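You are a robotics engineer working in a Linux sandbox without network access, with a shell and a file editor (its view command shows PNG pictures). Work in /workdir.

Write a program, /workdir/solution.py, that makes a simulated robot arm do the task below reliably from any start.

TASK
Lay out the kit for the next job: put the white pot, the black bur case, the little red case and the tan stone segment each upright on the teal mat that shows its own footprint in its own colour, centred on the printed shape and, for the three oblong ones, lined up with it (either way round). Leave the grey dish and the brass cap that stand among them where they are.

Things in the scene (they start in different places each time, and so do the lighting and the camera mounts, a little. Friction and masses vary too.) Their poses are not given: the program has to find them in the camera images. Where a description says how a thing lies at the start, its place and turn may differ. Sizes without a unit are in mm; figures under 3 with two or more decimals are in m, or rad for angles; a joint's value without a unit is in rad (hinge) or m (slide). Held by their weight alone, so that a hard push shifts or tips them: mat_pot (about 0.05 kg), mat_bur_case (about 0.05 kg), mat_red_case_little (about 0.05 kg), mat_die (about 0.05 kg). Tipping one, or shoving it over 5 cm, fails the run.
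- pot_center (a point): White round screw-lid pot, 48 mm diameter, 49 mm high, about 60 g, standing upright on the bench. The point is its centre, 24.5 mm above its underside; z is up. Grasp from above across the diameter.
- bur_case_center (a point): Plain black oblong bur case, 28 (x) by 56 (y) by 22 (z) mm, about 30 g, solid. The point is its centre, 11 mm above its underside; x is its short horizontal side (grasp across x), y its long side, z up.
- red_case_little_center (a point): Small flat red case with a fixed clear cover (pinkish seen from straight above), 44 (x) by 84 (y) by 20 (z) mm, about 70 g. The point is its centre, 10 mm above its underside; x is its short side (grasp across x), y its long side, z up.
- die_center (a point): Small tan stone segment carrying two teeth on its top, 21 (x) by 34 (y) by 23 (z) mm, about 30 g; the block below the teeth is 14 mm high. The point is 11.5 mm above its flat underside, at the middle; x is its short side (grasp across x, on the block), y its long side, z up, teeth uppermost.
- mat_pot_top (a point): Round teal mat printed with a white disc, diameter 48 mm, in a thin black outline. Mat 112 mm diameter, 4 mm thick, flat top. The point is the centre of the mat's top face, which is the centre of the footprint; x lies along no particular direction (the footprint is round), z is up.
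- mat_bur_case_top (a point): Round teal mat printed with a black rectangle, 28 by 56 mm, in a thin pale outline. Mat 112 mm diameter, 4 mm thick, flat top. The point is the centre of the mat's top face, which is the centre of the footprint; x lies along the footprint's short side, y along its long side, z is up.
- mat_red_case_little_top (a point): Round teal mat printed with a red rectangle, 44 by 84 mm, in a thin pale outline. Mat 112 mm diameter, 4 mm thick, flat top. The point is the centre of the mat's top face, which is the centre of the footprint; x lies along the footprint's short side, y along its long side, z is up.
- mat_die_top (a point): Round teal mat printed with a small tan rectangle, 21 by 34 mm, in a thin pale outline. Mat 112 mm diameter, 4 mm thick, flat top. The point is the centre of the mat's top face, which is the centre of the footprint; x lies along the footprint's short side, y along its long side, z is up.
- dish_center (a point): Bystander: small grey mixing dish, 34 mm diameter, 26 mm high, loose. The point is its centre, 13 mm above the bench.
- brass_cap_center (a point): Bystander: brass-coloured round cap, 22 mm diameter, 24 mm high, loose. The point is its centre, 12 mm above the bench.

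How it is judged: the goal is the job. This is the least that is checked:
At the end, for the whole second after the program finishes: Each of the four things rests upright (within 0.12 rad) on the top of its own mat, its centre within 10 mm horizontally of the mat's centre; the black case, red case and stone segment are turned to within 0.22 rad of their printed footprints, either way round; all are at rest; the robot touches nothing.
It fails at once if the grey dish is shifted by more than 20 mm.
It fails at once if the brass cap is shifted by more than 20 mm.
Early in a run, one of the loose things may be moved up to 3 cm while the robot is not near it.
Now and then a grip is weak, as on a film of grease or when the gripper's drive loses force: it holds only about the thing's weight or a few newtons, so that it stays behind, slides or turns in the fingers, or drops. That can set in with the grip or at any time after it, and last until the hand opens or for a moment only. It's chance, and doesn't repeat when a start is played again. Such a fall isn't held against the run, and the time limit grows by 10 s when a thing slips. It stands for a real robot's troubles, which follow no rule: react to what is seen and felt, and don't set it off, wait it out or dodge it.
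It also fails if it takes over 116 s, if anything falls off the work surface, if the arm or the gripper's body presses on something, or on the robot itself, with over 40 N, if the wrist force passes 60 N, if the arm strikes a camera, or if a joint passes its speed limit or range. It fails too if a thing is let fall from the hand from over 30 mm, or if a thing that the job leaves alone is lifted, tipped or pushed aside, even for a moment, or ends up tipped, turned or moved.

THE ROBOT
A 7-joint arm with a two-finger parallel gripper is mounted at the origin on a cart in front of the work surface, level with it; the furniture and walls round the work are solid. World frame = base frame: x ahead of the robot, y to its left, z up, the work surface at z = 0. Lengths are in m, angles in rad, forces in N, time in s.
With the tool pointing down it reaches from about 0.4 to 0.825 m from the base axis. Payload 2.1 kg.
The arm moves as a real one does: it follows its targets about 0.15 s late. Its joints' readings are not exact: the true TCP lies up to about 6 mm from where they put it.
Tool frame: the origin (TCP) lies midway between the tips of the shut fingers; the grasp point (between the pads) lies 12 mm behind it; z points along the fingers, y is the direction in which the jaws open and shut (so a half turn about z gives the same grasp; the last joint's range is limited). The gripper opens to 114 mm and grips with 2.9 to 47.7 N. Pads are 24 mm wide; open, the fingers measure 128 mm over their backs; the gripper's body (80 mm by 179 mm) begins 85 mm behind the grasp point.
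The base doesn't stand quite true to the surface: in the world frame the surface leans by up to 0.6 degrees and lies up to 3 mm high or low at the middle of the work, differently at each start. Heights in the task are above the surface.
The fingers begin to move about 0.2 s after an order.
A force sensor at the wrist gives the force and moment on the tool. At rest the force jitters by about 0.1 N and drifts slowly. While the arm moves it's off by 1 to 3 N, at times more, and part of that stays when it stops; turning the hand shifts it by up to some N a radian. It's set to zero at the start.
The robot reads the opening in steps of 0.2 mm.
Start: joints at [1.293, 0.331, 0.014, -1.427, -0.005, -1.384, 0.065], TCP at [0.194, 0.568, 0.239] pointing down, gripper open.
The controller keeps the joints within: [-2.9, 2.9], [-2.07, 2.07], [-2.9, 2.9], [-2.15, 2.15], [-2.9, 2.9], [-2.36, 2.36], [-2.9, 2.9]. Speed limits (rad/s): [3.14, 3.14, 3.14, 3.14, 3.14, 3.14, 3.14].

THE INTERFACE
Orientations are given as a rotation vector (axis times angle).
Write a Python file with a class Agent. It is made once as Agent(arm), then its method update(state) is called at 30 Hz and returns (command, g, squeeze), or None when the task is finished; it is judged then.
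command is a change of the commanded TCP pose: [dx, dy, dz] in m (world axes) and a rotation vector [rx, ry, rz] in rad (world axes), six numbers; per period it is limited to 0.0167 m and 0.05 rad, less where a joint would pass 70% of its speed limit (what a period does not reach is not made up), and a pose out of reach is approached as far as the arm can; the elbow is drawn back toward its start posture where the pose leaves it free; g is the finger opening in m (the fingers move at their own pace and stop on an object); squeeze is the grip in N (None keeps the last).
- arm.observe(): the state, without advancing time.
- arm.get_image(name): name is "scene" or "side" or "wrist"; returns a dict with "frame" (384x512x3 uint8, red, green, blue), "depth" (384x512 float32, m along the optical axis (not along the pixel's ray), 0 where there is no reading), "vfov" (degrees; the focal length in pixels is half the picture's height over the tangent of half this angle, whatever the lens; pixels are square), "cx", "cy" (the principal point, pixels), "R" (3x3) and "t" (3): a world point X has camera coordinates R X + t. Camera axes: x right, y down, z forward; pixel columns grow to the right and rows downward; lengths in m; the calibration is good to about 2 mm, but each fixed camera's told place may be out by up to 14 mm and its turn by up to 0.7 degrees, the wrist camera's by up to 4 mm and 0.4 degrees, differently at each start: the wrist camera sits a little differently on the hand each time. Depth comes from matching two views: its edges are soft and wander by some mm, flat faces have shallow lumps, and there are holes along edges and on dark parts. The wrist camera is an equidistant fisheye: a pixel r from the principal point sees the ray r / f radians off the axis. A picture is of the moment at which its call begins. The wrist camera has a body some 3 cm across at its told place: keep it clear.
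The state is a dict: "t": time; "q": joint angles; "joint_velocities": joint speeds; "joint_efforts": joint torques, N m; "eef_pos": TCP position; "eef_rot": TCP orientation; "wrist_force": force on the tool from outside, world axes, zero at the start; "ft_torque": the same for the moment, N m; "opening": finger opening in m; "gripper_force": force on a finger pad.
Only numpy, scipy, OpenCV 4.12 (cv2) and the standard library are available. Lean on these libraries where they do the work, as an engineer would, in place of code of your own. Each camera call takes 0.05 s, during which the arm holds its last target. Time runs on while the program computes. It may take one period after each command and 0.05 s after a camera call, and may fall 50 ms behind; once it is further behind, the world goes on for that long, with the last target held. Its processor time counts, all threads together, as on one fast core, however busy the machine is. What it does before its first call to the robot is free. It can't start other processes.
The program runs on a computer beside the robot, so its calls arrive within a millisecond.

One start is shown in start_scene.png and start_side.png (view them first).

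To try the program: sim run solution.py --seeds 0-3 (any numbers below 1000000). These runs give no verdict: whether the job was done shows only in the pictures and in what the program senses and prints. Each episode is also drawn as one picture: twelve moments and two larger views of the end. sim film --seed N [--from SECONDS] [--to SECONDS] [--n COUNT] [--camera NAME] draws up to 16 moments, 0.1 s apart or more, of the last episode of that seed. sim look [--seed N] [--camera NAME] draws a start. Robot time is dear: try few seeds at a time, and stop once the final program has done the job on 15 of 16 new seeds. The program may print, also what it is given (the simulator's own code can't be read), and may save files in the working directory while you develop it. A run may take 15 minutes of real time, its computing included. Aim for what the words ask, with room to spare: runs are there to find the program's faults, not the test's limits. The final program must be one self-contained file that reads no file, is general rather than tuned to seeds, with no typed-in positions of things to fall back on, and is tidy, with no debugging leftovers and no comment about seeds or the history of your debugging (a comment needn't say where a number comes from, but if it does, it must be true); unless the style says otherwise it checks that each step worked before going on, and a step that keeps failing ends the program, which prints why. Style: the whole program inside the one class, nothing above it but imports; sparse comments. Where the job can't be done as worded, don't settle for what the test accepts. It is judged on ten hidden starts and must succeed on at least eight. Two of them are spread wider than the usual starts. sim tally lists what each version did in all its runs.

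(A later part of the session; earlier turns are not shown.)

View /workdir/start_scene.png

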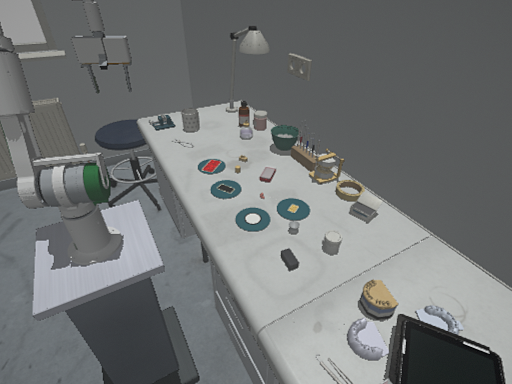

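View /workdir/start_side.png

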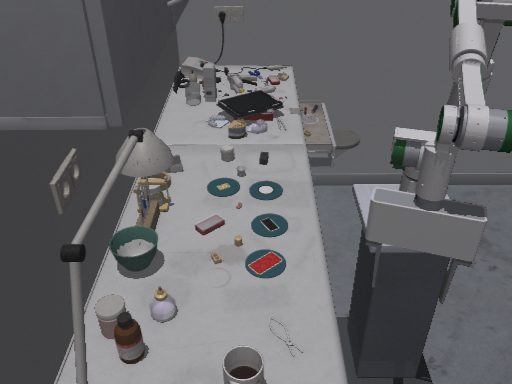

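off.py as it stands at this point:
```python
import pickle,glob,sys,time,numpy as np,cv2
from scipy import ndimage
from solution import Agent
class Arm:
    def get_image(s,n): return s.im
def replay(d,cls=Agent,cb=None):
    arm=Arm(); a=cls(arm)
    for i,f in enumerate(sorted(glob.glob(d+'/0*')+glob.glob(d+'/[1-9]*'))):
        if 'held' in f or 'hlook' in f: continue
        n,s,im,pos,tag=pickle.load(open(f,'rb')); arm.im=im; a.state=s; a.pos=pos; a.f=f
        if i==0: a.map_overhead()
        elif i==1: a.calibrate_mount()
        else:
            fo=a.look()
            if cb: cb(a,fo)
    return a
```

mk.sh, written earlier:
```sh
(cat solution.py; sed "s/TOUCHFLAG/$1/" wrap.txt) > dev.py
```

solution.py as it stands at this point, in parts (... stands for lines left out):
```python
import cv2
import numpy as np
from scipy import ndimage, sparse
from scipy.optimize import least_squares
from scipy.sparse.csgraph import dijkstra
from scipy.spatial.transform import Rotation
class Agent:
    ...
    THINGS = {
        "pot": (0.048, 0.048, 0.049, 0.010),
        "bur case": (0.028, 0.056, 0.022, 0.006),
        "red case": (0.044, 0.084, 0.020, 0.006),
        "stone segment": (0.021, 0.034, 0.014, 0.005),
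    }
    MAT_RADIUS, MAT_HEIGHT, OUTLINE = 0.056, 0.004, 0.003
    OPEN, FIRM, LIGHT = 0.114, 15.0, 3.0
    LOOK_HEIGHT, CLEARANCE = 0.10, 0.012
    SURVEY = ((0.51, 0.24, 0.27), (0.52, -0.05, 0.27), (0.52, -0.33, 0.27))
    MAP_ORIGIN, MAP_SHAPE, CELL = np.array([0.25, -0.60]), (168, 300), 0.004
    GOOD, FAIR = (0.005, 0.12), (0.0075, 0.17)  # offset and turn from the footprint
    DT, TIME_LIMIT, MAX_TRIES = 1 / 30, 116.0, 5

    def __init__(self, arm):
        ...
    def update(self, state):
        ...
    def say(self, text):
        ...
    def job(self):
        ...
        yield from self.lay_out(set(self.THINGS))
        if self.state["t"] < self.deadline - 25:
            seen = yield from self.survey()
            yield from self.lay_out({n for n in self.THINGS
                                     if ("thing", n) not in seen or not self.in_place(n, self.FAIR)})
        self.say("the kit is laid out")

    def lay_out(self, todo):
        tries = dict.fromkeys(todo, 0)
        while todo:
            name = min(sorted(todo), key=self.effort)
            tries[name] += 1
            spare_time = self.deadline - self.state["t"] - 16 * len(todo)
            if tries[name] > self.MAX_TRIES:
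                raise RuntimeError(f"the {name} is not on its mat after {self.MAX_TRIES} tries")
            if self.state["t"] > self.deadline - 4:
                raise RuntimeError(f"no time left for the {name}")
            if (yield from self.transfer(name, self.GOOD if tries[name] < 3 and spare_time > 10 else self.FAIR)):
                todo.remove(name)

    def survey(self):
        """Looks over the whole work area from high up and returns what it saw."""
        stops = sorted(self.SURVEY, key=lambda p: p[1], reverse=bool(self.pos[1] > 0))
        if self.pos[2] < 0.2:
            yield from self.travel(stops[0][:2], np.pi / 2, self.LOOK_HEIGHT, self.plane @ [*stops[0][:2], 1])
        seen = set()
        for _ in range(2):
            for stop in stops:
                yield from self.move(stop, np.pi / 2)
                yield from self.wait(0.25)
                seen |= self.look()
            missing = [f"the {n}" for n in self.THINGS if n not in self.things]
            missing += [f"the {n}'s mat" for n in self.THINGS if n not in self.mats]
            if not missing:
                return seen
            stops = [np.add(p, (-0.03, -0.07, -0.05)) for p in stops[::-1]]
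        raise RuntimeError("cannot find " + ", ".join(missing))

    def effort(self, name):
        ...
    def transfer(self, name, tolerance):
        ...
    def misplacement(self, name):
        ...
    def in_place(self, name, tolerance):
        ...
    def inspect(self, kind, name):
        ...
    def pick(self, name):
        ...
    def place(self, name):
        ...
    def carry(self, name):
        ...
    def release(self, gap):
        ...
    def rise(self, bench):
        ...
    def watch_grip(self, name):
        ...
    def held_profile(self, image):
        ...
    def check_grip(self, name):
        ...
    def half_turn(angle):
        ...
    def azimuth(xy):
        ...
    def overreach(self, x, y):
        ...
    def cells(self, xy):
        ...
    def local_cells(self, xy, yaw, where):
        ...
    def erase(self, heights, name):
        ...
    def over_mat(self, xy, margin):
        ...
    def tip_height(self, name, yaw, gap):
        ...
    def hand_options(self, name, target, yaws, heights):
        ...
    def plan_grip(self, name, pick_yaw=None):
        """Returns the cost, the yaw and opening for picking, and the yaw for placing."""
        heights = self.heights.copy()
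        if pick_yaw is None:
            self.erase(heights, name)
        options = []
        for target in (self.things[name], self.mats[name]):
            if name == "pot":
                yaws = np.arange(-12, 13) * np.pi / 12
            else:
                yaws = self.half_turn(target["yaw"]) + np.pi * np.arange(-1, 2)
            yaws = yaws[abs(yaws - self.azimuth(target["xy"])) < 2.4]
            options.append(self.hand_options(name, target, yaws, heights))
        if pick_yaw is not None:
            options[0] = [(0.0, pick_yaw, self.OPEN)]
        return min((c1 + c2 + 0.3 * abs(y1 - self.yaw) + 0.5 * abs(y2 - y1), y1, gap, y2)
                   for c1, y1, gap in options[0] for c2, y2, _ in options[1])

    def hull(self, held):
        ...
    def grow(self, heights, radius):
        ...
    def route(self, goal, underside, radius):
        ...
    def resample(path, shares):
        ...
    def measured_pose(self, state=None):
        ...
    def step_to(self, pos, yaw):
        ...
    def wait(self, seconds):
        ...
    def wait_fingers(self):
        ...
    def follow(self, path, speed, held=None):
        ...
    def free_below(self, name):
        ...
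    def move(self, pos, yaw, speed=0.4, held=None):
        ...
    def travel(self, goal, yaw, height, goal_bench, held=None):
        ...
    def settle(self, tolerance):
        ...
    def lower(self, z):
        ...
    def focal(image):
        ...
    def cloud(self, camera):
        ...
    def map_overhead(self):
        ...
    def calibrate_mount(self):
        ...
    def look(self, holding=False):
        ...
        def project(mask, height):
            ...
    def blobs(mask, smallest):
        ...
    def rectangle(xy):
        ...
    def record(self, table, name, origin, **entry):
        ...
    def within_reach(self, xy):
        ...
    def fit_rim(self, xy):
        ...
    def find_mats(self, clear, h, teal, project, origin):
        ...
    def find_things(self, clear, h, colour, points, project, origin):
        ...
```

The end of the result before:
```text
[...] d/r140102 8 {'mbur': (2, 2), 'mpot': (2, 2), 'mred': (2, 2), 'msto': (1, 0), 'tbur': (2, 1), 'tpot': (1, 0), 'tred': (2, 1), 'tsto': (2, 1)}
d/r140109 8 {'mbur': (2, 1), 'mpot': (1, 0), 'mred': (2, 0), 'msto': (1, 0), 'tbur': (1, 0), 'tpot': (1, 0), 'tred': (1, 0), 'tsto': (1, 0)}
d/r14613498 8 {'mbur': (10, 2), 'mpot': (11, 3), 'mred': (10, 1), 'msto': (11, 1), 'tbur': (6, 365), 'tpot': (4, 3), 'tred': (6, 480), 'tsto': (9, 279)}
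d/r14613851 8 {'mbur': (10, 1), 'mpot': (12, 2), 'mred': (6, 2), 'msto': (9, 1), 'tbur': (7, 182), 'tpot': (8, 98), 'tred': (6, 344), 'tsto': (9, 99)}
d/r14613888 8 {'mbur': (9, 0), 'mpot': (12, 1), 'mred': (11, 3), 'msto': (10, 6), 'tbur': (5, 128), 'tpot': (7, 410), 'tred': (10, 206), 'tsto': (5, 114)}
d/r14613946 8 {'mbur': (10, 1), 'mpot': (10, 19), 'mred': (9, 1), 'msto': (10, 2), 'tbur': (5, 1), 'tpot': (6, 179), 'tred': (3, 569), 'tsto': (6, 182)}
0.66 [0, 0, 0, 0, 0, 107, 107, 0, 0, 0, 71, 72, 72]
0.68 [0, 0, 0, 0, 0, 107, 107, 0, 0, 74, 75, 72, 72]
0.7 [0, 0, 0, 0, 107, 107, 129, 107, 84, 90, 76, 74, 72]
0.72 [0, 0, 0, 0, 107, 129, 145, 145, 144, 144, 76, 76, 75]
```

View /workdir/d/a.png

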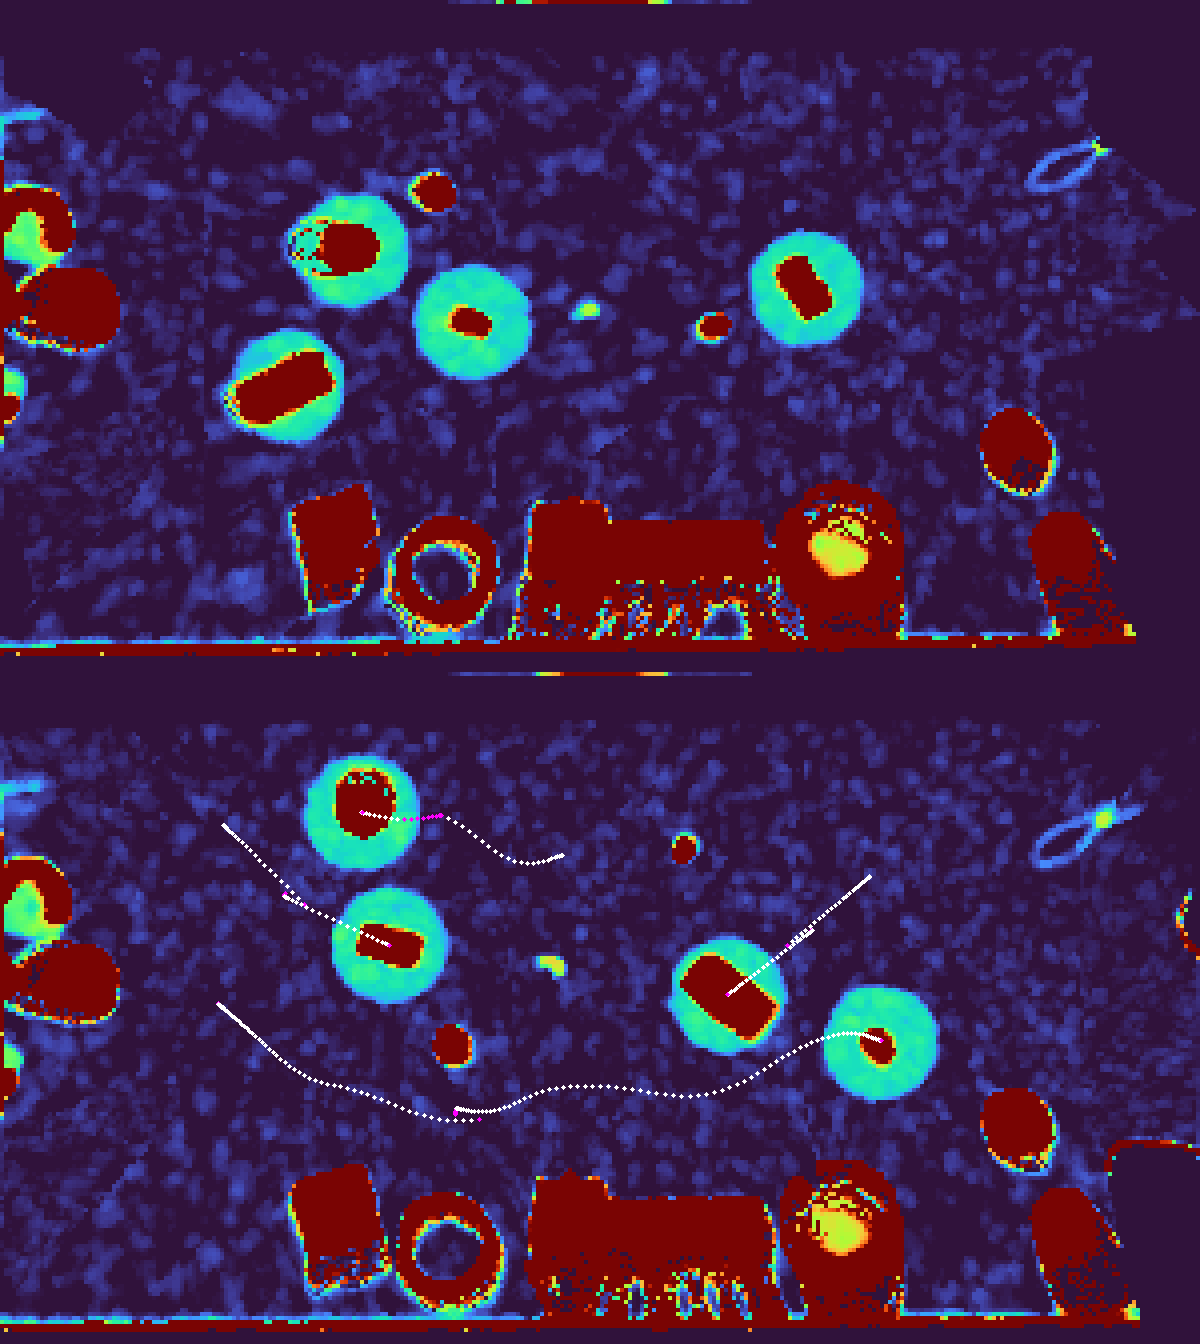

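```bash
cd /workdir; python3 - <<'E'
s=open('solution.py').read()
def rep(a,b):
    global s
    assert s.count(a)==1,(s.count(a),a); s=s.replace(a,b)
def block(a,b,new):
    global s
    i=s.index(a); j=s.index(b); s=s[:i]+new+s[j:]
block("    def lay_out(","    def survey(",'''    def lay_out(self, todo):
        while todo:
            name = min(sorted(todo), key=self.effort)
            for attempt in range(self.MAX_TRIES):
                time_left = self.deadline - self.state["t"]
                if time_left < 4:
                    raise RuntimeError(f"no time left for the {name}")
                fussy = attempt < 2 and time_left > 16 * len(todo) + 10
                if (yield from self.transfer(name, self.GOOD if fussy else self.FAIR)):
                    break
            else:
                raise RuntimeError(f"the {name} is not on its mat after {self.MAX_TRIES} tries")
            todo.remove(name)

''')
s=s.replace("> 0.0055","> self.OBSTACLE")
rep("LOOK_HEIGHT, CLEARANCE = 0.10, 0.012","LOOK_HEIGHT, CLEARANCE, OBSTACLE = 0.10, 0.012, 0.006")
open('solution.py','w').write(s)
E
sed 's/^\( *\)if name == "pot" and cv2.contourArea.*/\1if name=="pot": print("R",round(cv2.contourArea(cv2.convexHull(outline))\/short\/long,3),end=" ")\n&/' solution.py > /tmp/solution.py; cp off.py /tmp; (cd /tmp; python3 -c "
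from off import *
for d in glob.glob('/workdir/d/r14[69]*'): replay(d)" | tr -d R); cat solution.py
```

```text
 0.796  0.791  0.798  0.799  0.817  0.787  0.806  0.817  0.807  0.798  0.806  0.791  0.814  0.805  0.804  0.803  0.793  0.785  0.814  0.789  0.829  0.845  0.805  0.805  0.788  0.792  0.798  0.797  0.796  0.81  0.807  0.788  0.803  0.802  0.79  0.794  0.785  0.794  0.824  0.791  0.808  0.805  0.789  0.804  0.8  0.8  0.803  0.812  0.797  0.786  0.813 import cv2
import numpy as np
from scipy import ndimage, sparse
from scipy.optimize import least_squares
from scipy.sparse.csgraph import dijkstra
from scipy.spatial.transform import Rotation


class Agent:
    """Finds things and mats with the wrist camera, then picks, places and checks each in turn."""

    # width, length, height of the flat top, fingertip height when gripping
    THINGS = {
        "pot": (0.048, 0.048, 0.049, 0.010),
        "bur case": (0.028, 0.056, 0.022, 0.006),
        "red case": (0.044, 0.084, 0.020, 0.006),
        "stone segment": (0.021, 0.034, 0.014, 0.005),
    }
    MAT_RADIUS, MAT_HEIGHT, OUTLINE = 0.056, 0.004, 0.003
    OPEN, FIRM, LIGHT = 0.114, 15.0, 3.0
    LOOK_HEIGHT, CLEARANCE, OBSTACLE = 0.10, 0.012, 0.006
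    SURVEY = ((0.51, 0.24, 0.27), (0.52, -0.05, 0.27), (0.52, -0.33, 0.27))
    MAP_ORIGIN, MAP_SHAPE, CELL = np.array([0.25, -0.60]), (168, 300), 0.004
    GOOD, FAIR = (0.005, 0.12), (0.0075, 0.17)  # offset and turn from the footprint
    DT, TIME_LIMIT, MAX_TRIES = 1 / 30, 116.0, 5

    def __init__(self, arm):
        cv2.setNumThreads(1)
        self.arm = arm
        self.gap, self.squeeze = self.OPEN, self.FIRM
        self.things, self.mats, self.prints_read = {}, {}, set()
        self.heights = np.zeros(self.MAP_SHAPE, np.float32)
        self.mount_error = np.zeros(3)
        self.rays = {}
        self.deadline = self.TIME_LIMIT
        self.steps = self.job()

    def update(self, state):
        self.state = state
        try:
            command = next(self.steps, None)
        except RuntimeError as error:
            print(f"Stopped at {state['t']:.1f} s: {error}")
            return None
        return None if command is None else (command, self.gap, self.squeeze)

    def say(self, text):
        print(f"{self.state['t']:5.1f} s  {text}")

    # ---- the job ----

    def job(self):
        self.pos, self.rot = self.measured_pose()
        self.yaw = self.rot.as_euler("ZYX")[0]
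        self.map_overhead()
        self.calibrate_mount()
        yield from self.survey()
        yield from self.lay_out(set(self.THINGS))
        if self.state["t"] < self.deadline - 25:
            seen = yield from self.survey()
            yield from self.lay_out({n for n in self.THINGS
                                     if ("thing", n) not in seen or not self.in_place(n, self.FAIR)})
        self.say("the kit is laid out")

    def lay_out(self, todo):
        while todo:
            name = min(sorted(todo), key=self.effort)
            for attempt in range(self.MAX_TRIES):
                time_left = self.deadline - self.state["t"]
                if time_left < 4:
                    raise RuntimeError(f"no time left for the {name}")
                fussy = attempt < 2 and time_left > 16 * len(todo) + 10
                if (yield from self.transfer(name, self.GOOD if fussy else self.FAIR)):
                    break
            else:
                raise RuntimeError(f"the {name} is not on its mat after {self.MAX_TRIES} tries")
            todo.remove(name)

    def survey(self):
        """Looks over the whole work area from high up and returns what it saw."""
        stops = sorted(self.SURVEY, key=lambda p: p[1], reverse=bool(self.pos[1] > 0))
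        if self.pos[2] < 0.2:
            yield from self.travel(stops[0][:2], np.pi / 2, self.LOOK_HEIGHT, self.plane @ [*stops[0][:2], 1])
        seen = set()
        for _ in range(2):
            for stop in stops:
                yield from self.move(stop, np.pi / 2)
                yield from self.wait(0.25)
                seen |= self.look()
            missing = [f"the {n}" for n in self.THINGS if n not in self.things]
            missing += [f"the {n}'s mat" for n in self.THINGS if n not in self.mats]
            if not missing:
                return seen
            stops = [np.add(p, (-0.03, -0.07, -0.05)) for p in stops[::-1]]
        raise RuntimeError("cannot find " + ", ".join(missing))

    def effort(self, name):
        first_stop = self.things[name] if name in self.prints_read else self.mats[name]
        return np.linalg.norm(first_stop["xy"] - self.pos[:2]) + 0.1 * self.plan_grip(name)[0]

    def transfer(self, name, tolerance):
        """One try at a thing; True once it is seen to be in place."""
        if name not in self.prints_read:
            yield from self.inspect("mat", name)
            self.prints_read.add(name)
        yield from self.inspect("thing", name)
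        if self.in_place(name, tolerance):
            return True
        if not (yield from self.pick(name)) or not (yield from self.place(name)):
            return False
        if not {("thing", name), ("mat", name)} <= self.look():
            return False
        offset, turn = self.misplacement(name)
        self.say(f"{name} put down {offset * 1000:.1f} mm and {turn:.2f} rad from its footprint")
        return self.in_place(name, tolerance)

    def misplacement(self, name):
        thing, mat = self.things[name], self.mats[name]
        turn = 0.0 if name == "pot" else abs(self.half_turn(thing["yaw"] - mat["yaw"]))
        return np.linalg.norm(thing["xy"] - mat["xy"]), turn

    def in_place(self, name, tolerance):
        return np.less(self.misplacement(name), tolerance).all()

    def inspect(self, kind, name):
        """Hovers over a thing or a mat until it has been measured from close by."""
        table = self.mats if kind == "mat" else self.things
        label = f"the {name}'s mat" if kind == "mat" else f"the {name} standing upright"
        for attempt in range(4):
            target = table[name]
            azimuth = self.azimuth(target["xy"])
            yaw = np.clip(self.plan_grip(name)[1], azimuth - 2.4, azimuth + 2.4)
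            yield from self.travel(target["xy"], yaw, self.LOOK_HEIGHT, target["bench"])
            yield from self.settle(0.004)
            if (kind, name) in self.look():
                if np.linalg.norm(table[name]["xy"] - target["xy"]) < 0.04:
                    return
            elif attempt % 2 == 0:
                self.say(f"searching for {label}")
                yield from self.survey()
        raise RuntimeError(f"cannot see {label}")

    def pick(self, name):
        width, _, height, _ = self.THINGS[name]
        thing = self.things[name]
        _, yaw, gap, _ = self.plan_grip(name)
        tip = self.tip_height(name, yaw, gap)
        self.gap = gap
        above = thing["bench"] + thing["base"] + height + 0.02
        if abs(yaw - self.yaw) > 0.3:
            yield from self.move([*thing["xy"], self.pos[2]], yaw)
        yield from self.move([*thing["xy"], above], yaw)
        yield from self.settle(0.001)
        yield from self.wait_fingers()
        if (yield from self.lower(thing["bench"] + tip)):
            if self.state["eef_pos"][2] > thing["bench"] + tip + 0.005:
                self.say(f"fingers met something on the way down to the {name}")
                yield from self.rise(thing["bench"])
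                return False
            yield from self.move(self.pos + [0, 0, 0.002], yaw)
        self.gap, self.squeeze = 0.0, self.FIRM
        yield from self.wait_fingers()
        if abs(self.state["opening"] - width) > 0.005:
            self.say(f"bad grip on the {name}: opening {self.state['opening'] * 1000:.0f} mm")
            yield from self.release(gap)
            yield from self.rise(thing["bench"])
            return False
        self.hang = self.state["eef_pos"][2] - thing["bench"] - thing["base"]
        self.watch_grip(name)
        self.erase(self.heights, name)
        return True

    def place(self, name):
        """Carries the thing to its mat and lets go; after a slip, puts it down where it is."""
        self.slip = None
        arrived = yield from self.carry(name)
        if self.slip is not None:
            self.deadline = self.TIME_LIMIT + 10
            guess = np.array(self.state["eef_pos"][:2])
            yield from self.wait(0.35)
            self.check_grip(name)
        holding = self.state["opening"] > self.THINGS[name][0] / 2
        if self.slip is not None:
            self.say(f"the {name} " + ("slipped in the fingers" if holding else "was lost from the fingers"))
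        if holding:
            guess = self.pos[:2].copy()
            support = self.MAT_HEIGHT if self.over_mat(guess, 0.02) else 0.0
            yield from self.lower(min(self.bench + support + self.hang + (self.slip or 0.0), self.pos[2]))
        self.things[name].update(xy=guess, yaw=self.yaw, bench=self.bench, misfit=np.inf, range=np.inf)
        if holding:
            here = self.hand_options(name, self.things[name], [self.yaw], self.heights)
            yield from self.release(here[0][2])
        yield from self.rise(self.bench)
        return arrived and holding

    def carry(self, name):
        """Brings the held thing over its footprint, correcting from a last look at the mat."""
        height = self.hang + self.MAT_HEIGHT + self.CLEARANCE
        yaw = self.plan_grip(name, self.yaw)[3]
        for _ in range(3):
            mat = self.mats[name]
            if not (yield from self.travel(mat["xy"], yaw, height, mat["bench"], name)):
                return False
            yield from self.settle(0.002)
            self.look(holding=True)
            if np.linalg.norm(self.mats[name]["xy"] - mat["xy"]) < 0.006:
                break
        yield from self.move([*self.mats[name]["xy"], self.pos[2]], yaw)
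        yield from self.settle(0.001)
        self.check_grip(name)
        return True

    def release(self, gap):
        """Eases the grip off and lifts a little while opening, so as to drag neither thing nor mat."""
        self.squeeze = self.LIGHT
        yield from self.wait(0.2)
        for opening in self.state["opening"] + np.linspace(0.001, 0.006, 8):
            self.gap = opening
            yield self.step_to(self.pos + [0, 0, 0.0003], self.yaw)
        self.gap, self.squeeze = max(gap, self.gap), self.FIRM
        yield from self.wait_fingers()

    def rise(self, bench):
        yield from self.move([*self.pos[:2], bench + self.LOOK_HEIGHT], self.yaw)
        self.gap = self.OPEN
        yield from self.wait_fingers()

    def watch_grip(self, name):
        """Chooses three spots along the held thing's top and notes their depth."""
        _, length, height, _ = self.THINGS[name]
        image = self.arm.get_image("wrist")
        pos, rot = self.measured_pose()
        spots = np.array([[x * length, 0, self.hang - height] for x in (-0.25, 0.0, 0.25)])
        camera = (rot.apply(spots + self.mount_error) + pos) @ image["R"].T + image["t"]
        radial = np.linalg.norm(camera[:, :2], axis=1, keepdims=True)
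        pixels = camera[:, :2] / radial * np.arctan2(radial, camera[:, 2:]) * self.focal(image)
        self.spots = np.rint(pixels + [image["cx"], image["cy"]]).astype(int)
        self.grip_reference = self.held_profile(image)

    def held_profile(self, image):
        patches = [image["depth"][v - 4:v + 5, u - 6:u + 7] for u, v in self.spots]
        return np.array([np.median(p[p > 0]) if (p > 0).sum() > 15 else np.nan for p in patches])

    def check_grip(self, name):
        """Notes in self.slip how far the thing has sunk in the fingers, if it has moved."""
        if self.state["opening"] < self.THINGS[name][0] - 0.006:
            self.slip = self.slip or 0.0
            return
        change = self.held_profile(self.arm.get_image("wrist")) - self.grip_reference
        change = change[np.isfinite(change)]
        if len(change) and np.abs(change).max() > 0.004:
            self.slip = max(0.0, 0.9 * np.median(change))

    # ---- planning ----

    @staticmethod
    def half_turn(angle):
        return (angle + np.pi / 2) % np.pi - np.pi / 2

    @staticmethod
    def azimuth(xy):
        return np.arctan2(xy[1], xy[0])

    def overreach(self, x, y):
        return np.hypot(x, y) - np.interp(np.arctan2(y, x), self.azimuths, self.reach_limit)

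    def cells(self, xy):
        index = np.floor((np.asarray(xy) - self.MAP_ORIGIN) / self.CELL).astype(int)
        index = np.clip(index, 0, np.subtract(self.MAP_SHAPE, 1))
        return index[..., 0], index[..., 1]

    def local_cells(self, xy, yaw, where):
        """Centres of the chosen map cells in a frame at xy, turned by yaw."""
        offset = (np.argwhere(where) + 0.5) * self.CELL + self.MAP_ORIGIN - xy
        c, s = np.cos(yaw), np.sin(yaw)
        return offset @ [c, s], offset @ [-s, c]

    def erase(self, heights, name):
        width, length = self.THINGS[name][:2]
        thing = self.things[name]
        x, y = self.local_cells(thing["xy"], thing["yaw"], np.ones(self.MAP_SHAPE, bool))
        if name == "pot":
            inside = np.hypot(x, y) < width / 2 + 0.016
        else:
            inside = (abs(x) < length / 2 + 0.010) & (abs(y) < width / 2 + 0.010)
        heights[inside.reshape(self.MAP_SHAPE)] = 0.0

    def over_mat(self, xy, margin):
        return any(np.linalg.norm(xy - m["xy"]) < self.MAT_RADIUS + margin for m in self.mats.values())

    def tip_height(self, name, yaw, gap):
        thing = self.things[name]
        side = np.array([-np.sin(yaw), np.cos(yaw)]) * gap / 2
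        on_mat = any(self.over_mat(thing["xy"] + s * side, 0.016) for s in (-1, 1))
        return max(thing["base"] + self.THINGS[name][3], self.MAT_HEIGHT + 0.0025 if on_mat else 0.0)

    def hand_options(self, name, target, yaws, heights):
        """For each yaw: how crowded the hand is at the target, and the best finger opening."""
        width, _, _, tip = self.THINGS[name]
        occupied = heights > self.OBSTACLE
        tall = heights[occupied]
        options = []
        for yaw in yaws:
            x, y = self.local_cells(target["xy"], yaw, occupied)
            beside = np.hypot(np.maximum(abs(x) - 0.012, 0), np.maximum(abs(y) - width / 2 - 0.007, 0))
            room = beside.min(initial=0.04)
            slack = np.clip(room / 2, 0.005, 0.011)
            body = np.hypot(np.maximum(abs(x) - 0.04, 0), np.maximum(abs(y) - 0.09, 0))
            body_room = body[tall > tip + 0.085].min(initial=0.03)
            crowding = 150 * (0.04 - room) ** 2 / 0.04 + 100 * (0.03 - body_room)
            options.append((crowding, yaw, width + 2 * slack))
        return options

    def plan_grip(self, name, pick_yaw=None):
        """Returns the cost, the yaw and opening for picking, and the yaw for placing."""
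        heights = self.heights.copy()
        if pick_yaw is None:
            self.erase(heights, name)
        options = []
        for target in (self.things[name], self.mats[name]):
            if name == "pot":
< truncated lines 322-416 >
.../ 2
        for i, row in enumerate(self.resample(path, shares)):
            yield self.step_to(row[:3], row[3])
            if held and i % 3 == 2:
                self.check_grip(held)
                if self.slip is not None and (self.state["opening"] < 0.01 or self.free_below(held)):
                    return False
        return True

    def free_below(self, name):
        x, y = self.local_cells(self.pos[:2], self.yaw, self.heights > self.OBSTACLE)
        width, length = self.THINGS[name][:2]
        return not ((abs(x) < length / 2 + 0.008) & (abs(y) < width / 2 + 0.022)).any()

    def move(self, pos, yaw, speed=0.4, held=None):
        return (yield from self.follow(np.array([[*self.pos, self.yaw], [*pos, yaw]]), speed, held))

    def travel(self, goal, yaw, height, goal_bench, held=None):
        """Goes to goal with the TCP at least this high over the bench, and clear of all that is mapped."""
        hull = self.hull(held)
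        low = hull[hull[:, 2] <= 0]
        xy = self.route(np.asarray(goal), height + low[:, 2].min(), np.hypot(low[:, 0], low[:, 1]).max())
        yaws = np.linspace(self.yaw, yaw, len(xy))
        c, s = np.cos(yaws)[:, None], np.sin(yaws)[:, None]
        swept = np.stack([c * hull[:, 0] - s * hull[:, 1], s * hull[:, 0] + c * hull[:, 1]], -1) + xy[:, None]
        below = self.grow(self.heights, 0.008)[self.cells(swept)]
        need = np.maximum((below - hull[:, 2]).max(1) + self.CLEARANCE, height)
        spacing = np.linalg.norm(np.diff(xy, axis=0), axis=1).mean()
        span = int(min(0.03 / (spacing + 1e-9), len(xy))) + 1
        need = ndimage.uniform_filter1d(ndimage.maximum_filter1d(need, 2 * span + 1), 2 * span + 1, mode="nearest")
        bench = np.linspace(self.plane @ [*self.pos[:2], 1], goal_bench, len(xy))
        path = np.column_stack([xy, bench + need, yaws])
        arrived = True
        if abs(self.pos[2] - path[0, 2]) > 0.005:
            arrived = yield from self.move(path[0, :3], self.yaw, 0.15 if held else 0.4, held)
        if arrived:
            path = np.vstack([[*self.pos, self.yaw], path])
            arrived = yield from self.follow(path, 0.25 if held else 0.4, held)
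        self.bench = bench[np.linalg.norm(xy - self.pos[:2], axis=1).argmin()]
        return arrived

    def settle(self, tolerance):
        """Lets the arm catch up, then trims out what is left of its following error."""
        yield from self.wait(0.25)
        for _ in range(30):
            pos, rot = self.measured_pose()
            error = np.r_[self.pos - pos, (self.rot * rot.inv()).as_rotvec()]
            if np.linalg.norm(error[:3]) < tolerance and np.linalg.norm(error[3:]) < 0.015:
                return
            yield 0.08 * error
        if np.linalg.norm(error[:3]) > 0.008:
            raise RuntimeError(f"the arm cannot reach {self.pos.round(3)}")

    def lower(self, z):
        """Goes straight down to z, slowing at the end; True if it met something first."""
        rest = self.state["wrist_force"][2]
        speed, idle = 0.0, 0
        while idle < 8:
            if self.state["wrist_force"][2] - rest > (2.5 if idle else 4.0):
                yield self.step_to([*self.pos[:2], self.state["eef_pos"][2] + 0.0003], self.yaw)
                yield from self.wait(0.15)
                return True
            left = self.pos[2] - z
            speed = min(speed + 0.01, 0.06, 0.012 + 2.5 * left)
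            idle += left < 1e-6
            yield self.step_to(self.pos - [0, 0, min(max(left, 0.0), speed * self.DT)], self.yaw)
        return False

    # ---- seeing ----

    @staticmethod
    def focal(image):
        return image["depth"].shape[0] / 2 / np.tan(np.radians(image["vfov"]) / 2)

    def cloud(self, camera):
        """Returns the picture, the camera's place, the rays per unit depth and the world points."""
        image = self.arm.get_image(camera)
        if camera not in self.rays:
            v, u = np.indices(image["depth"].shape)
            x, y = (u - image["cx"]) / self.focal(image), (v - image["cy"]) / self.focal(image)
            angle = np.hypot(x, y) + 1e-9
            scale = np.tan(angle) / angle if camera == "wrist" else 1.0
            self.rays[camera] = np.dstack([x * scale, y * scale, np.ones_like(x)]).astype(np.float32)
        origin = -image["R"].T @ image["t"]
        if camera == "wrist":
            origin = origin - self.measured_pose()[1].apply(self.mount_error)
        nearest = ndimage.distance_transform_edt(image["depth"] <= 0, return_distances=False, return_indices=True)
        depth = cv2.medianBlur(image["depth"][tuple(nearest)], 3)
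        rays = self.rays[camera] @ image["R"].astype(np.float32)
        return image, origin, rays, rays * depth[..., None] + origin.astype(np.float32)

    def map_overhead(self):
        """For each azimuth, how far out the upright wrist can go without nearing something overhead."""
        image, _, _, points = self.cloud("scene")
        high = (image["depth"] > 0) & (points[..., 2] > 0.25) & (points[..., 2] < 0.55) & (points[..., 0] > 0.45)
        x, y, _ = points[cv2.erode(high.astype(np.uint8), np.ones((3, 3), np.uint8)) > 0].T
        self.azimuths = np.linspace(-1.5, 1.5, 151)
        ahead = np.arctan2(y, x) - self.azimuths[:, None]
        # The wrist housing sticks out to the arm's left.
        limit = np.where((ahead > -0.09) & (ahead < 0.17), np.hypot(x, y) - 0.075, 0.8).min(1, initial=0.8)
        self.reach_limit = ndimage.uniform_filter1d(ndimage.minimum_filter1d(limit, 5), 9)

    def calibrate_mount(self):
        """Finds the wrist camera's offset from where it sees the open fingers."""
        image, _, _, points = self.cloud("wrist")
        pos, rot = self.measured_pose()
        x, y, z = rot.inv().apply(points[image["depth"] > 0] - pos).T
        half = self.state["opening"] / 2
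        finger = (abs(abs(y) - half) < 0.016) & (abs(x) < 0.025) & (z > -0.09) & (z < -0.015)
        pad = finger & (abs(x) < 0.005) & (z > -0.05)
        if min((pad & (y > 0)).sum(), (pad & (y < 0)).sum()) < 30:
            raise RuntimeError("the wrist camera does not see the fingers")
        dy = (np.median(y[pad & (y > 0)]) + np.median(y[pad & (y < 0)])) / 2
        outward = abs(y - dy) - np.median(abs(y[pad] - dy))
        dx = np.median(x[finger & (outward > 0.0035) & (outward < 0.006) & (x > 0)]) - 0.0125
        inner = finger & (abs(x - dx) < 0.006)
        order = np.argsort(z[inner])
        step = z[inner][order][np.cumsum(outward[inner][order] - 0.0012).argmax()]
        self.mount_error = np.array([dx, dy, step + 0.059])

    def look(self, holding=False):
        """Takes a wrist picture and updates the bench plane, the map, the things and the mats."""
        image, origin, rays, points = self.cloud("wrist")
        pos, rot = self.measured_pose()
        tool = (points - pos.astype(np.float32)) @ rot.as_matrix().astype(np.float32)
        hand = (tool[..., 2] < (self.hang + 0.004 if holding else 0.02)) & (abs(tool[..., 0]) < 0.07) & (abs(tool[..., 1]) < 0.13)
        hand[[0, -1]] = hand[:, [0, -1]] = True
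        clear = cv2.dilate(hand.astype(np.uint8), np.ones((11, 11), np.uint8)) == 0
        x, y, z = np.moveaxis(points, -1, 0)
        colour = image["frame"].astype(np.float32)
        level = clear & (x > 0.32) & (x < 0.82) & (abs(y) < 0.5) & (abs(z) < 0.025)
        if level.sum() < 5000:
            raise RuntimeError("the bench is not in view")
        colour = (colour + 4) / (np.percentile(colour[level][::10], 70, axis=0) + 4)
        teal = colour[..., 0] < 0.9 * colour[..., 1:].min(-1)
        sample = points[level & ~teal][::7].astype(float)
        design = np.column_stack([sample[:, :2], np.ones(len(sample))])
        self.plane = np.array([0, 0, np.median(sample[:, 2])])
        for band in (0.006, 0.003, 0.002, 0.002):
            near = abs(sample[:, 2] - design @ self.plane) < band
            self.plane = np.linalg.lstsq(design[near], sample[near, 2], rcond=None)[0]
        normal = np.array([-self.plane[0], -self.plane[1], 1], np.float32)
        h = cv2.medianBlur((points @ normal - self.plane[2]).astype(np.float32), 5)

        def project(mask, height):
            """Where the rays of these pixels meet a level this high over the bench."""
            reach = (self.plane[2] + height - origin @ normal) / (rays[mask] @ normal)
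            return (origin[:2] + rays[mask][:, :2] * reach[:, None]).astype(np.float32)

        found = self.find_mats(clear, h, teal, project, origin)
        if holding:
            return found
        mapped = clear & (image["depth"] > 0) & (h > -0.02) & (h < 0.2)
        fresh = np.full(self.MAP_SHAPE, -1, np.float32)
        np.maximum.at(fresh, self.cells(points[mapped][:, :2]), h[mapped])
        self.heights = np.where(fresh > -1, fresh, self.heights)
        return found | self.find_things(clear, h, colour, points, project, origin)

    @staticmethod
    def blobs(mask, smallest):
        count, labels, stats, _ = cv2.connectedComponentsWithStats(mask.astype(np.uint8))
        return [labels == i for i in range(1, count) if stats[i, cv2.CC_STAT_AREA] >= smallest]

    @staticmethod
    def rectangle(xy):
        """Centre, short side, long side and direction of the long side."""
        centre, (a, b), degrees = cv2.minAreaRect(xy)
        return np.array(centre), min(a, b), max(a, b), np.radians(degrees + (90 if b > a else 0))

    def record(self, table, name, origin, **entry):
        """Stores a sighting, unless a closer one of the same place is already held."""
        entry["bench"] = self.plane @ [*entry["xy"], 1]
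        entry["range"] = np.linalg.norm(origin - [*entry["xy"], 0])
        old = table.get(name)
        unmoved = old and np.linalg.norm(old["xy"] - entry["xy"]) < 0.006
        under_hand = np.linalg.norm(entry["xy"] - self.pos[:2]) < 0.045 and self.pos[2] < 0.2
        if under_hand or not unmoved or entry["range"] < old["range"]:
            table[name] = entry

    def within_reach(self, xy):
        return xy[0] > 0.28 and abs(xy[1]) < 0.5 and np.linalg.norm(xy) < 0.8

    def fit_rim(self, xy):
        """Centre of the mat whose rim these points outline, or None if too little of one shows."""
        if len(xy) < 50:
            return None
        fit = least_squares(lambda c: np.linalg.norm(xy - c, axis=1) - self.MAT_RADIUS,
                            np.array(cv2.minEnclosingCircle(xy)[0]), loss="cauchy", f_scale=0.001, x_scale=0.001)
        x, y = (xy[abs(fit.fun) < 0.002] - fit.x).T
        sectors = np.unique(np.floor(np.degrees(np.arctan2(y, x)) / 10))
        return fit.x if len(sectors) >= 16 else None

    def find_mats(self, clear, h, teal, project, origin):
        found = set()
        square = np.ones((3, 3), np.uint8)
        open_bench = cv2.dilate((clear & ~teal & (h < 0.007)).astype(np.uint8), square) > 0
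        for blob in self.blobs(clear & teal & (h > -0.003) & (h < 0.009), 600):
            filled = ndimage.binary_fill_holes(blob)
            rim = filled & (cv2.erode(filled.astype(np.uint8), square) == 0) & open_bench
            centre, name, yaw = self.fit_rim(project(rim, self.MAT_HEIGHT)), None, None
            if centre is None or not self.within_reach(centre):
                continue
            holes = self.blobs(filled & ~blob, 100)
            if holes:
                hole = max(holes, key=np.sum)
                middle, short, long, yaw = self.rectangle(project(hole, self.MAT_HEIGHT))
                if np.percentile(h[hole], 95) < 0.009 and np.linalg.norm(middle - centre) < 0.005:
                    misfit = {n: max(abs(short - s[0] - 2 * self.OUTLINE), abs(long - s[1] - 2 * self.OUTLINE))
                              for n, s in self.THINGS.items()}
                    if min(misfit.values()) < 0.008:
                        name = min(misfit, key=misfit.get)
            if name is None:
                name = next((n for n, m in self.mats.items() if np.linalg.norm(m["xy"] - centre) < 0.045), None)
                if name is None:
                    continue
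                yaw = self.mats[name]["yaw"]
            self.record(self.mats, name, origin, xy=centre, yaw=yaw)
            found.add(("mat", name))
        return found

    def find_things(self, clear, h, colour, points, project, origin):
        red, green, blue = np.moveaxis(colour, -1, 0)
        tan = (red > 1.3 * blue) & (green > 1.12 * blue)
        dark = colour.max(-1) < 0.45
        masks = {
            "pot": h > 0.038,
            "bur case": (h > 0.013) & (h < 0.036) & dark & ~tan,
            "red case": (h > 0.013) & (h < 0.036) & ~tan,
            "stone segment": (h > 0.008) & (h < 0.036) & tan,
        }
        rim = cv2.dilate((~clear).astype(np.uint8), np.ones((3, 3), np.uint8)) > 0
        nearby = cv2.dilate(h, np.ones((5, 5), np.uint8))
        found = set()
        for name, mask in masks.items():
            width, length, height, _ = self.THINGS[name]
            best = None
            for blob in self.blobs(cv2.morphologyEx((mask & clear).astype(np.uint8), cv2.MORPH_OPEN,
                                                    np.ones((3, 3), np.uint8)), 100):
                top = np.percentile(h[blob], 65)
                centre = points[blob][:, :2].mean(0)
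                base = self.MAT_HEIGHT if self.over_mat(centre, 0.0) else 0.0
                if rim[blob].any() or not self.within_reach(centre):
                    continue
                if not -0.0045 < top - base - height < 0.0055 or nearby[blob].max() > top + 0.011:
                    continue
                face = blob & (h > base + 0.6 * height)
                if face.sum() < 60:
                    continue
                outline = (project(face, base + height) + points[face][:, :2]) / 2
                centre, short, long, yaw = self.rectangle(outline)
                if name == "pot" and cv2.contourArea(cv2.convexHull(outline)) > 0.89 * short * long:
                    continue
                # From close by, an upright stone segment shows its teeth standing above the block.
                if name == "stone segment" and np.linalg.norm(origin - [*centre, 0]) < 0.33:
                    if np.ptp(np.percentile(h[blob], [50, 90])) < 0.003:
                        continue
                misfit = max(abs(short - width), abs(long - length), abs(long - short - length + width))
                if misfit < 0.008 and (best is None or misfit < best[0]):
                    best = misfit, centre, yaw, base
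            if best is None:
                continue
            misfit, centre, yaw, base = best
            old = self.things.get(name)
            if (old and np.linalg.norm(old["xy"] - centre) > 0.045 and old["misfit"] < misfit
                    and self.heights[self.cells(old["xy"])] > 0.008):
                continue
            self.record(self.things, name, origin, xy=centre, yaw=yaw, base=base, misfit=misfit)
            found.add(("thing", name))
        return found
```

```bash
cd /workdir; python3 - <<'E'
s=open('solution.py').read()
def rep(a,b):
    global s
    assert s.count(a)==1,(s.count(a),a); s=s.replace(a,b)
rep("colour.max(-1) < 0.45","colour.max(-1) < 0.65")
rep("""            support = self.MAT_HEIGHT if self.over_mat(guess, 0.02) else 0.0
            yield from self.lower(min(self.bench + support + self.hang + (self.slip or 0.0), self.pos[2]))
""","""            z = self.bench + self.hang + (self.MAT_HEIGHT if self.over_mat(guess, 0.02) else 0.0)
            if not (yield from self.lower(z + (self.slip or 0.0))) and self.slip:
                yield from self.lower(z, 0.02)
""")
rep("def lower(self, z):","def lower(self, z, top_speed=0.06):")
rep("min(speed + 0.01, 0.06, 0.012 + 2.5 * left)","min(speed + 0.01, top_speed, 0.012 + 2.5 * left)")
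rep("left = self.pos[2] - z\n","left = max(self.pos[2] - z, 0.0)\n")
rep("min(max(left, 0.0), speed","min(left, speed")
rep("stops = [np.add(p, (-0.03, -0.07, -0.05)) for p in stops[::-1]]","stops = [(x - 0.03, 1.3 * y - 0.02, z - 0.05) for x, y, z in stops[::-1]]")
rep("""        hand = (tool[..., 2] < (self.hang + 0.004 if holding else 0.02)) & (abs(tool[..., 0]) < 0.07) & (abs(tool[..., 1]) < 0.13)
""","""        lowest = self.hang + 0.004 if holding else 0.02
        hand = (tool[..., 2] < lowest) & (abs(tool[..., 0]) < 0.07) & (abs(tool[..., 1]) < 0.13)
""")
rep("""            azimuth = self.azimuth(target["xy"])
            yaw = np.clip(self.plan_grip(name)[1], azimuth - 2.4, azimuth + 2.4)
""","""            azimuth = self.azimuth(target["xy"])
            yaw = np.clip(self.plan_grip(name)[1], azimuth - self.YAW_RANGE, azimuth + self.YAW_RANGE)
""")
rep("""self.azimuth(target["xy"])) < 2.4]""","""self.azimuth(target["xy"])) < self.YAW_RANGE]""")
rep("    SURVEY = ","    YAW_RANGE = 2.4  # either side of straight out from the base\n    SURVEY = ")
rep("rim = cv2.dilate((~clear)","cut_off = cv2.dilate((~clear)"); rep("if rim[blob].any()","if cut_off[blob].any()")
open('solution.py','w').write(s)
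E
rm -rf d/r14[0-4]* ; sim run solution.py --seeds 200-207 | grep -v -e printed
```

```text
seed 200: ran (64.76 s, 0.16 s of it while the program computed)
  peaks (forces smoothed over 0.04 s; joint_speed as a share of its limit): {'wrist_N': 1.84, 'joint_speed': 0.42}
     20.3 s  stone segment put down 1.5 mm and 0.00 rad from its footprint
     33.9 s  pot put down 1.6 mm and 0.00 rad from its footprint
     46.7 s  red case put down 1.5 mm and 0.03 rad from its footprint
     57.7 s  bur case put down 1.6 mm and 0.01 rad from its footprint
     63.4 s  the kit is laid out
seed 201: ran (66.68 s, 0.3 s of it while the program computed)
  peaks (forces smoothed over 0.04 s; joint_speed as a share of its limit): {'wrist_N': 4.23, 'joint_speed': 0.46}
     19.4 s  stone segment put down 0.9 mm and 0.06 rad from its footprint
     33.1 s  bur case put down 1.7 mm and 0.02 rad from its footprint
     47.2 s  red case put down 1.2 mm and 0.00 rad from its footprint
     60.0 s  pot put down 0.7 mm and 0.00 rad from its footprint
     65.3 s  the kit is laid out
seed 202: ran (11.27 s)
  peaks (forces smoothed over 0.04 s; joint_speed as a share of its limit): {'wrist_N': 1.41, 'joint_speed': 0.33}
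    Stopped at 9.9 s: cannot find the red case's mat
seed 203: ran (73.88 s, 0.32 s of it while the program computed)
  peaks (forces smoothed over 0.04 s; joint_speed as a share of its limit): {'wrist_N': 3.07, 'joint_speed': 0.47}
     22.5 s  bur case put down 0.9 mm and 0.01 rad from its footprint
     40.1 s  stone segment put down 1.5 mm and 0.01 rad from its footprint
     54.2 s  pot put down 1.2 mm and 0.00 rad from its footprint
     65.4 s  red case put down 1.3 mm and 0.03 rad from its footprint
     72.5 s  the kit is laid out
seed 204: ran (71.51 s, 0.21 s of it while the program computed)
  peaks (forces smoothed over 0.04 s; joint_speed as a share of its limit): {'wrist_N': 5.2, 'joint_speed': 0.39}
     19.7 s  stone segment put down 0.6 mm and 0.01 rad from its footprint
     33.3 s  red case put down 0.1 mm and 0.01 rad from its footprint
     45.6 s  bur case put down 1.2 mm and 0.00 rad from its footprint
     62.1 s  pot put down 1.7 mm and 0.00 rad from its footprint
     70.2 s  the kit is laid out
seed 205: ran (11.27 s)
  peaks (forces smoothed over 0.04 s; joint_speed as a share of its limit): {'wrist_N': 1.37, 'joint_speed': 0.33}
    Stopped at 9.9 s: cannot find the bur case
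seed 206: ran (75.25 s, 0.22 s of it while the program computed)
  peaks (forces smoothed over 0.04 s; joint_speed as a share of its limit): {'wrist_N': 7.53, 'joint_speed': 0.49}
     20.3 s  pot put down 0.7 mm and 0.00 rad from its footprint
     36.4 s  stone segment put down 0.8 mm and 0.00 rad from its footprint
     54.0 s  bur case put down 0.6 mm and 0.00 rad from its footprint
     68.8 s  red case put down 0.6 mm and 0.01 rad from its footprint
     73.9 s  the kit is laid out
seed 207: ran (69.83 s, 0.1 s of it while the program computed)
  peaks (forces smoothed over 0.04 s; joint_speed as a share of its limit): {'wrist_N': 2.73, 'joint_speed': 0.53}
     17.9 s  stone segment put down 0.8 mm and 0.01 rad from its footprint
     35.1 s  red case put down 0.9 mm and 0.00 rad from its footprint
     48.2 s  pot put down 1.5 mm and 0.00 rad from its footprint
     63.2 s  bur case put down 1.7 mm and 0.01 rad from its footprint
     68.5 s  the kit is laid out
seed 200 drawn, picture: /workdir/pics/film_33_200.png
seed 201 drawn, picture: /workdir/pics/film_33_201.png
seed 202 drawn, picture: /workdir/pics/film_33_202.png
seed 203 drawn, picture: /workdir/pics/film_33_203.png
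seed 204 drawn, picture: /workdir/pics/film_33_204.png
seed 205 drawn, picture: /workdir/pics/film_33_205.png
seed 206 drawn, picture: /workdir/pics/film_33_206.png
seed 207 drawn, picture: /workdir/pics/film_33_207.png
8 run
```

```bash
cd /workdir; sh mk.sh False; sim run dev.py --seeds 202,205 | tee o.txt; python3 - <<'E'
import pickle,glob,cv2,numpy as np,re
rows=[]
for d in dict.fromkeys(re.findall(r'd/r\d+',open('o.txt').read())):
    I=[pickle.load(open(f,'rb'))[2]['frame'][...,::-1] for f in sorted(glob.glob(d+'/*look*'))]
    rows+=[np.hstack(I[:3]),np.hstack(I[3:6])]
cv2.imwrite('d/a.png',np.vstack(rows))
E
```

View /workdir/d/a.png

```text
seed 202: ran (11.73 s, 0.47 s of it while the program computed)
  peaks (forces smoothed over 0.04 s; joint_speed as a share of its limit): {'wrist_N': 1.41, 'joint_speed': 0.33}
  printed:
    d/r15831818
    Stopped at 10.3 s: cannot find the red case's mat
    d/r15831818 [-0.0023 -0.0017  0.0006]
seed 205: ran (70.61 s, 1.72 s of it while the program computed)
  peaks (forces smoothed over 0.04 s; joint_speed as a share of its limit): {'wrist_N': 4.8, 'joint_speed': 0.54}
  printed:
    d/r15831822
     10.2 s  pick red case [0.47  0.343] yaw 2.33 plan [0.688 2.33  0.066 0.958] mat [ 0.482 -0.205]
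     13.3 s    gripped True open 0.0443 F 15.0 hang 0.0058 [0.18416098 0.17833337 0.17268069]
     19.4 s    held look [('pot', [0.8, -1.7]), ('red case', [-0.2, -0.5])]
     23.1 s  red case put down 0.9 mm and 0.01 rad from its footprint
     26.1 s  pick stone segment [ 0.637 -0.194] yaw 1.41 plan [0.643 1.413 0.043 0.132] mat [0.634 0.032]
     28.9 s    gripped True open 0.0183 F 14.9 hang 0.0051 [0.18003987 0.17731631 0.18112546]
     32.1 s    held look [('stone segment', [-1.0, 0.2])]
     36.0 s  stone segment put down 0.8 mm and 0.01 rad from its footprint
     39.4 s  pick bur case [0.671 0.192] yaw 1.92 plan [ 0.515 -1.219  0.05  -0.2  ] mat [0.513 0.168]
     42.3 s    gripped True open 0.0281 F 14.9 hang 0.0051 [0.17980814 0.17577183 0.17199817]
     44.9 s    held look [('stone segment', [1.2, 1.8]), ('pot', [0.0, 0.0]), ('bur case', [0.2, 0.0])]
     48.5 s  bur case put down 1.0 mm and 0.01 rad from its footprint
     52.1 s  pick pot [ 0.525 -0.312] yaw 1.73 plan [0.632 1.047 0.07  1.047] mat [ 0.437 -0.05 ]
     55.1 s    gripped True open 0.0469 F 15.0 hang 0.0094 [0.15927212 0.15631196 0.15232565]
     60.0 s    held look [('stone segment', [0.0, 0.0]), ('pot', [-0.3, 0.1])]
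     63.5 s  pot put down 1.4 mm and 0.00 rad from its footprint
     69.1 s  the kit is laid out
    d/r15831822 [ 0.0041 -0.002  -0.0026]
seed 202 drawn, picture: /workdir/pics/film_35_202.png
seed 205 drawn, picture: /workdir/pics/film_35_205.png
2 run
```

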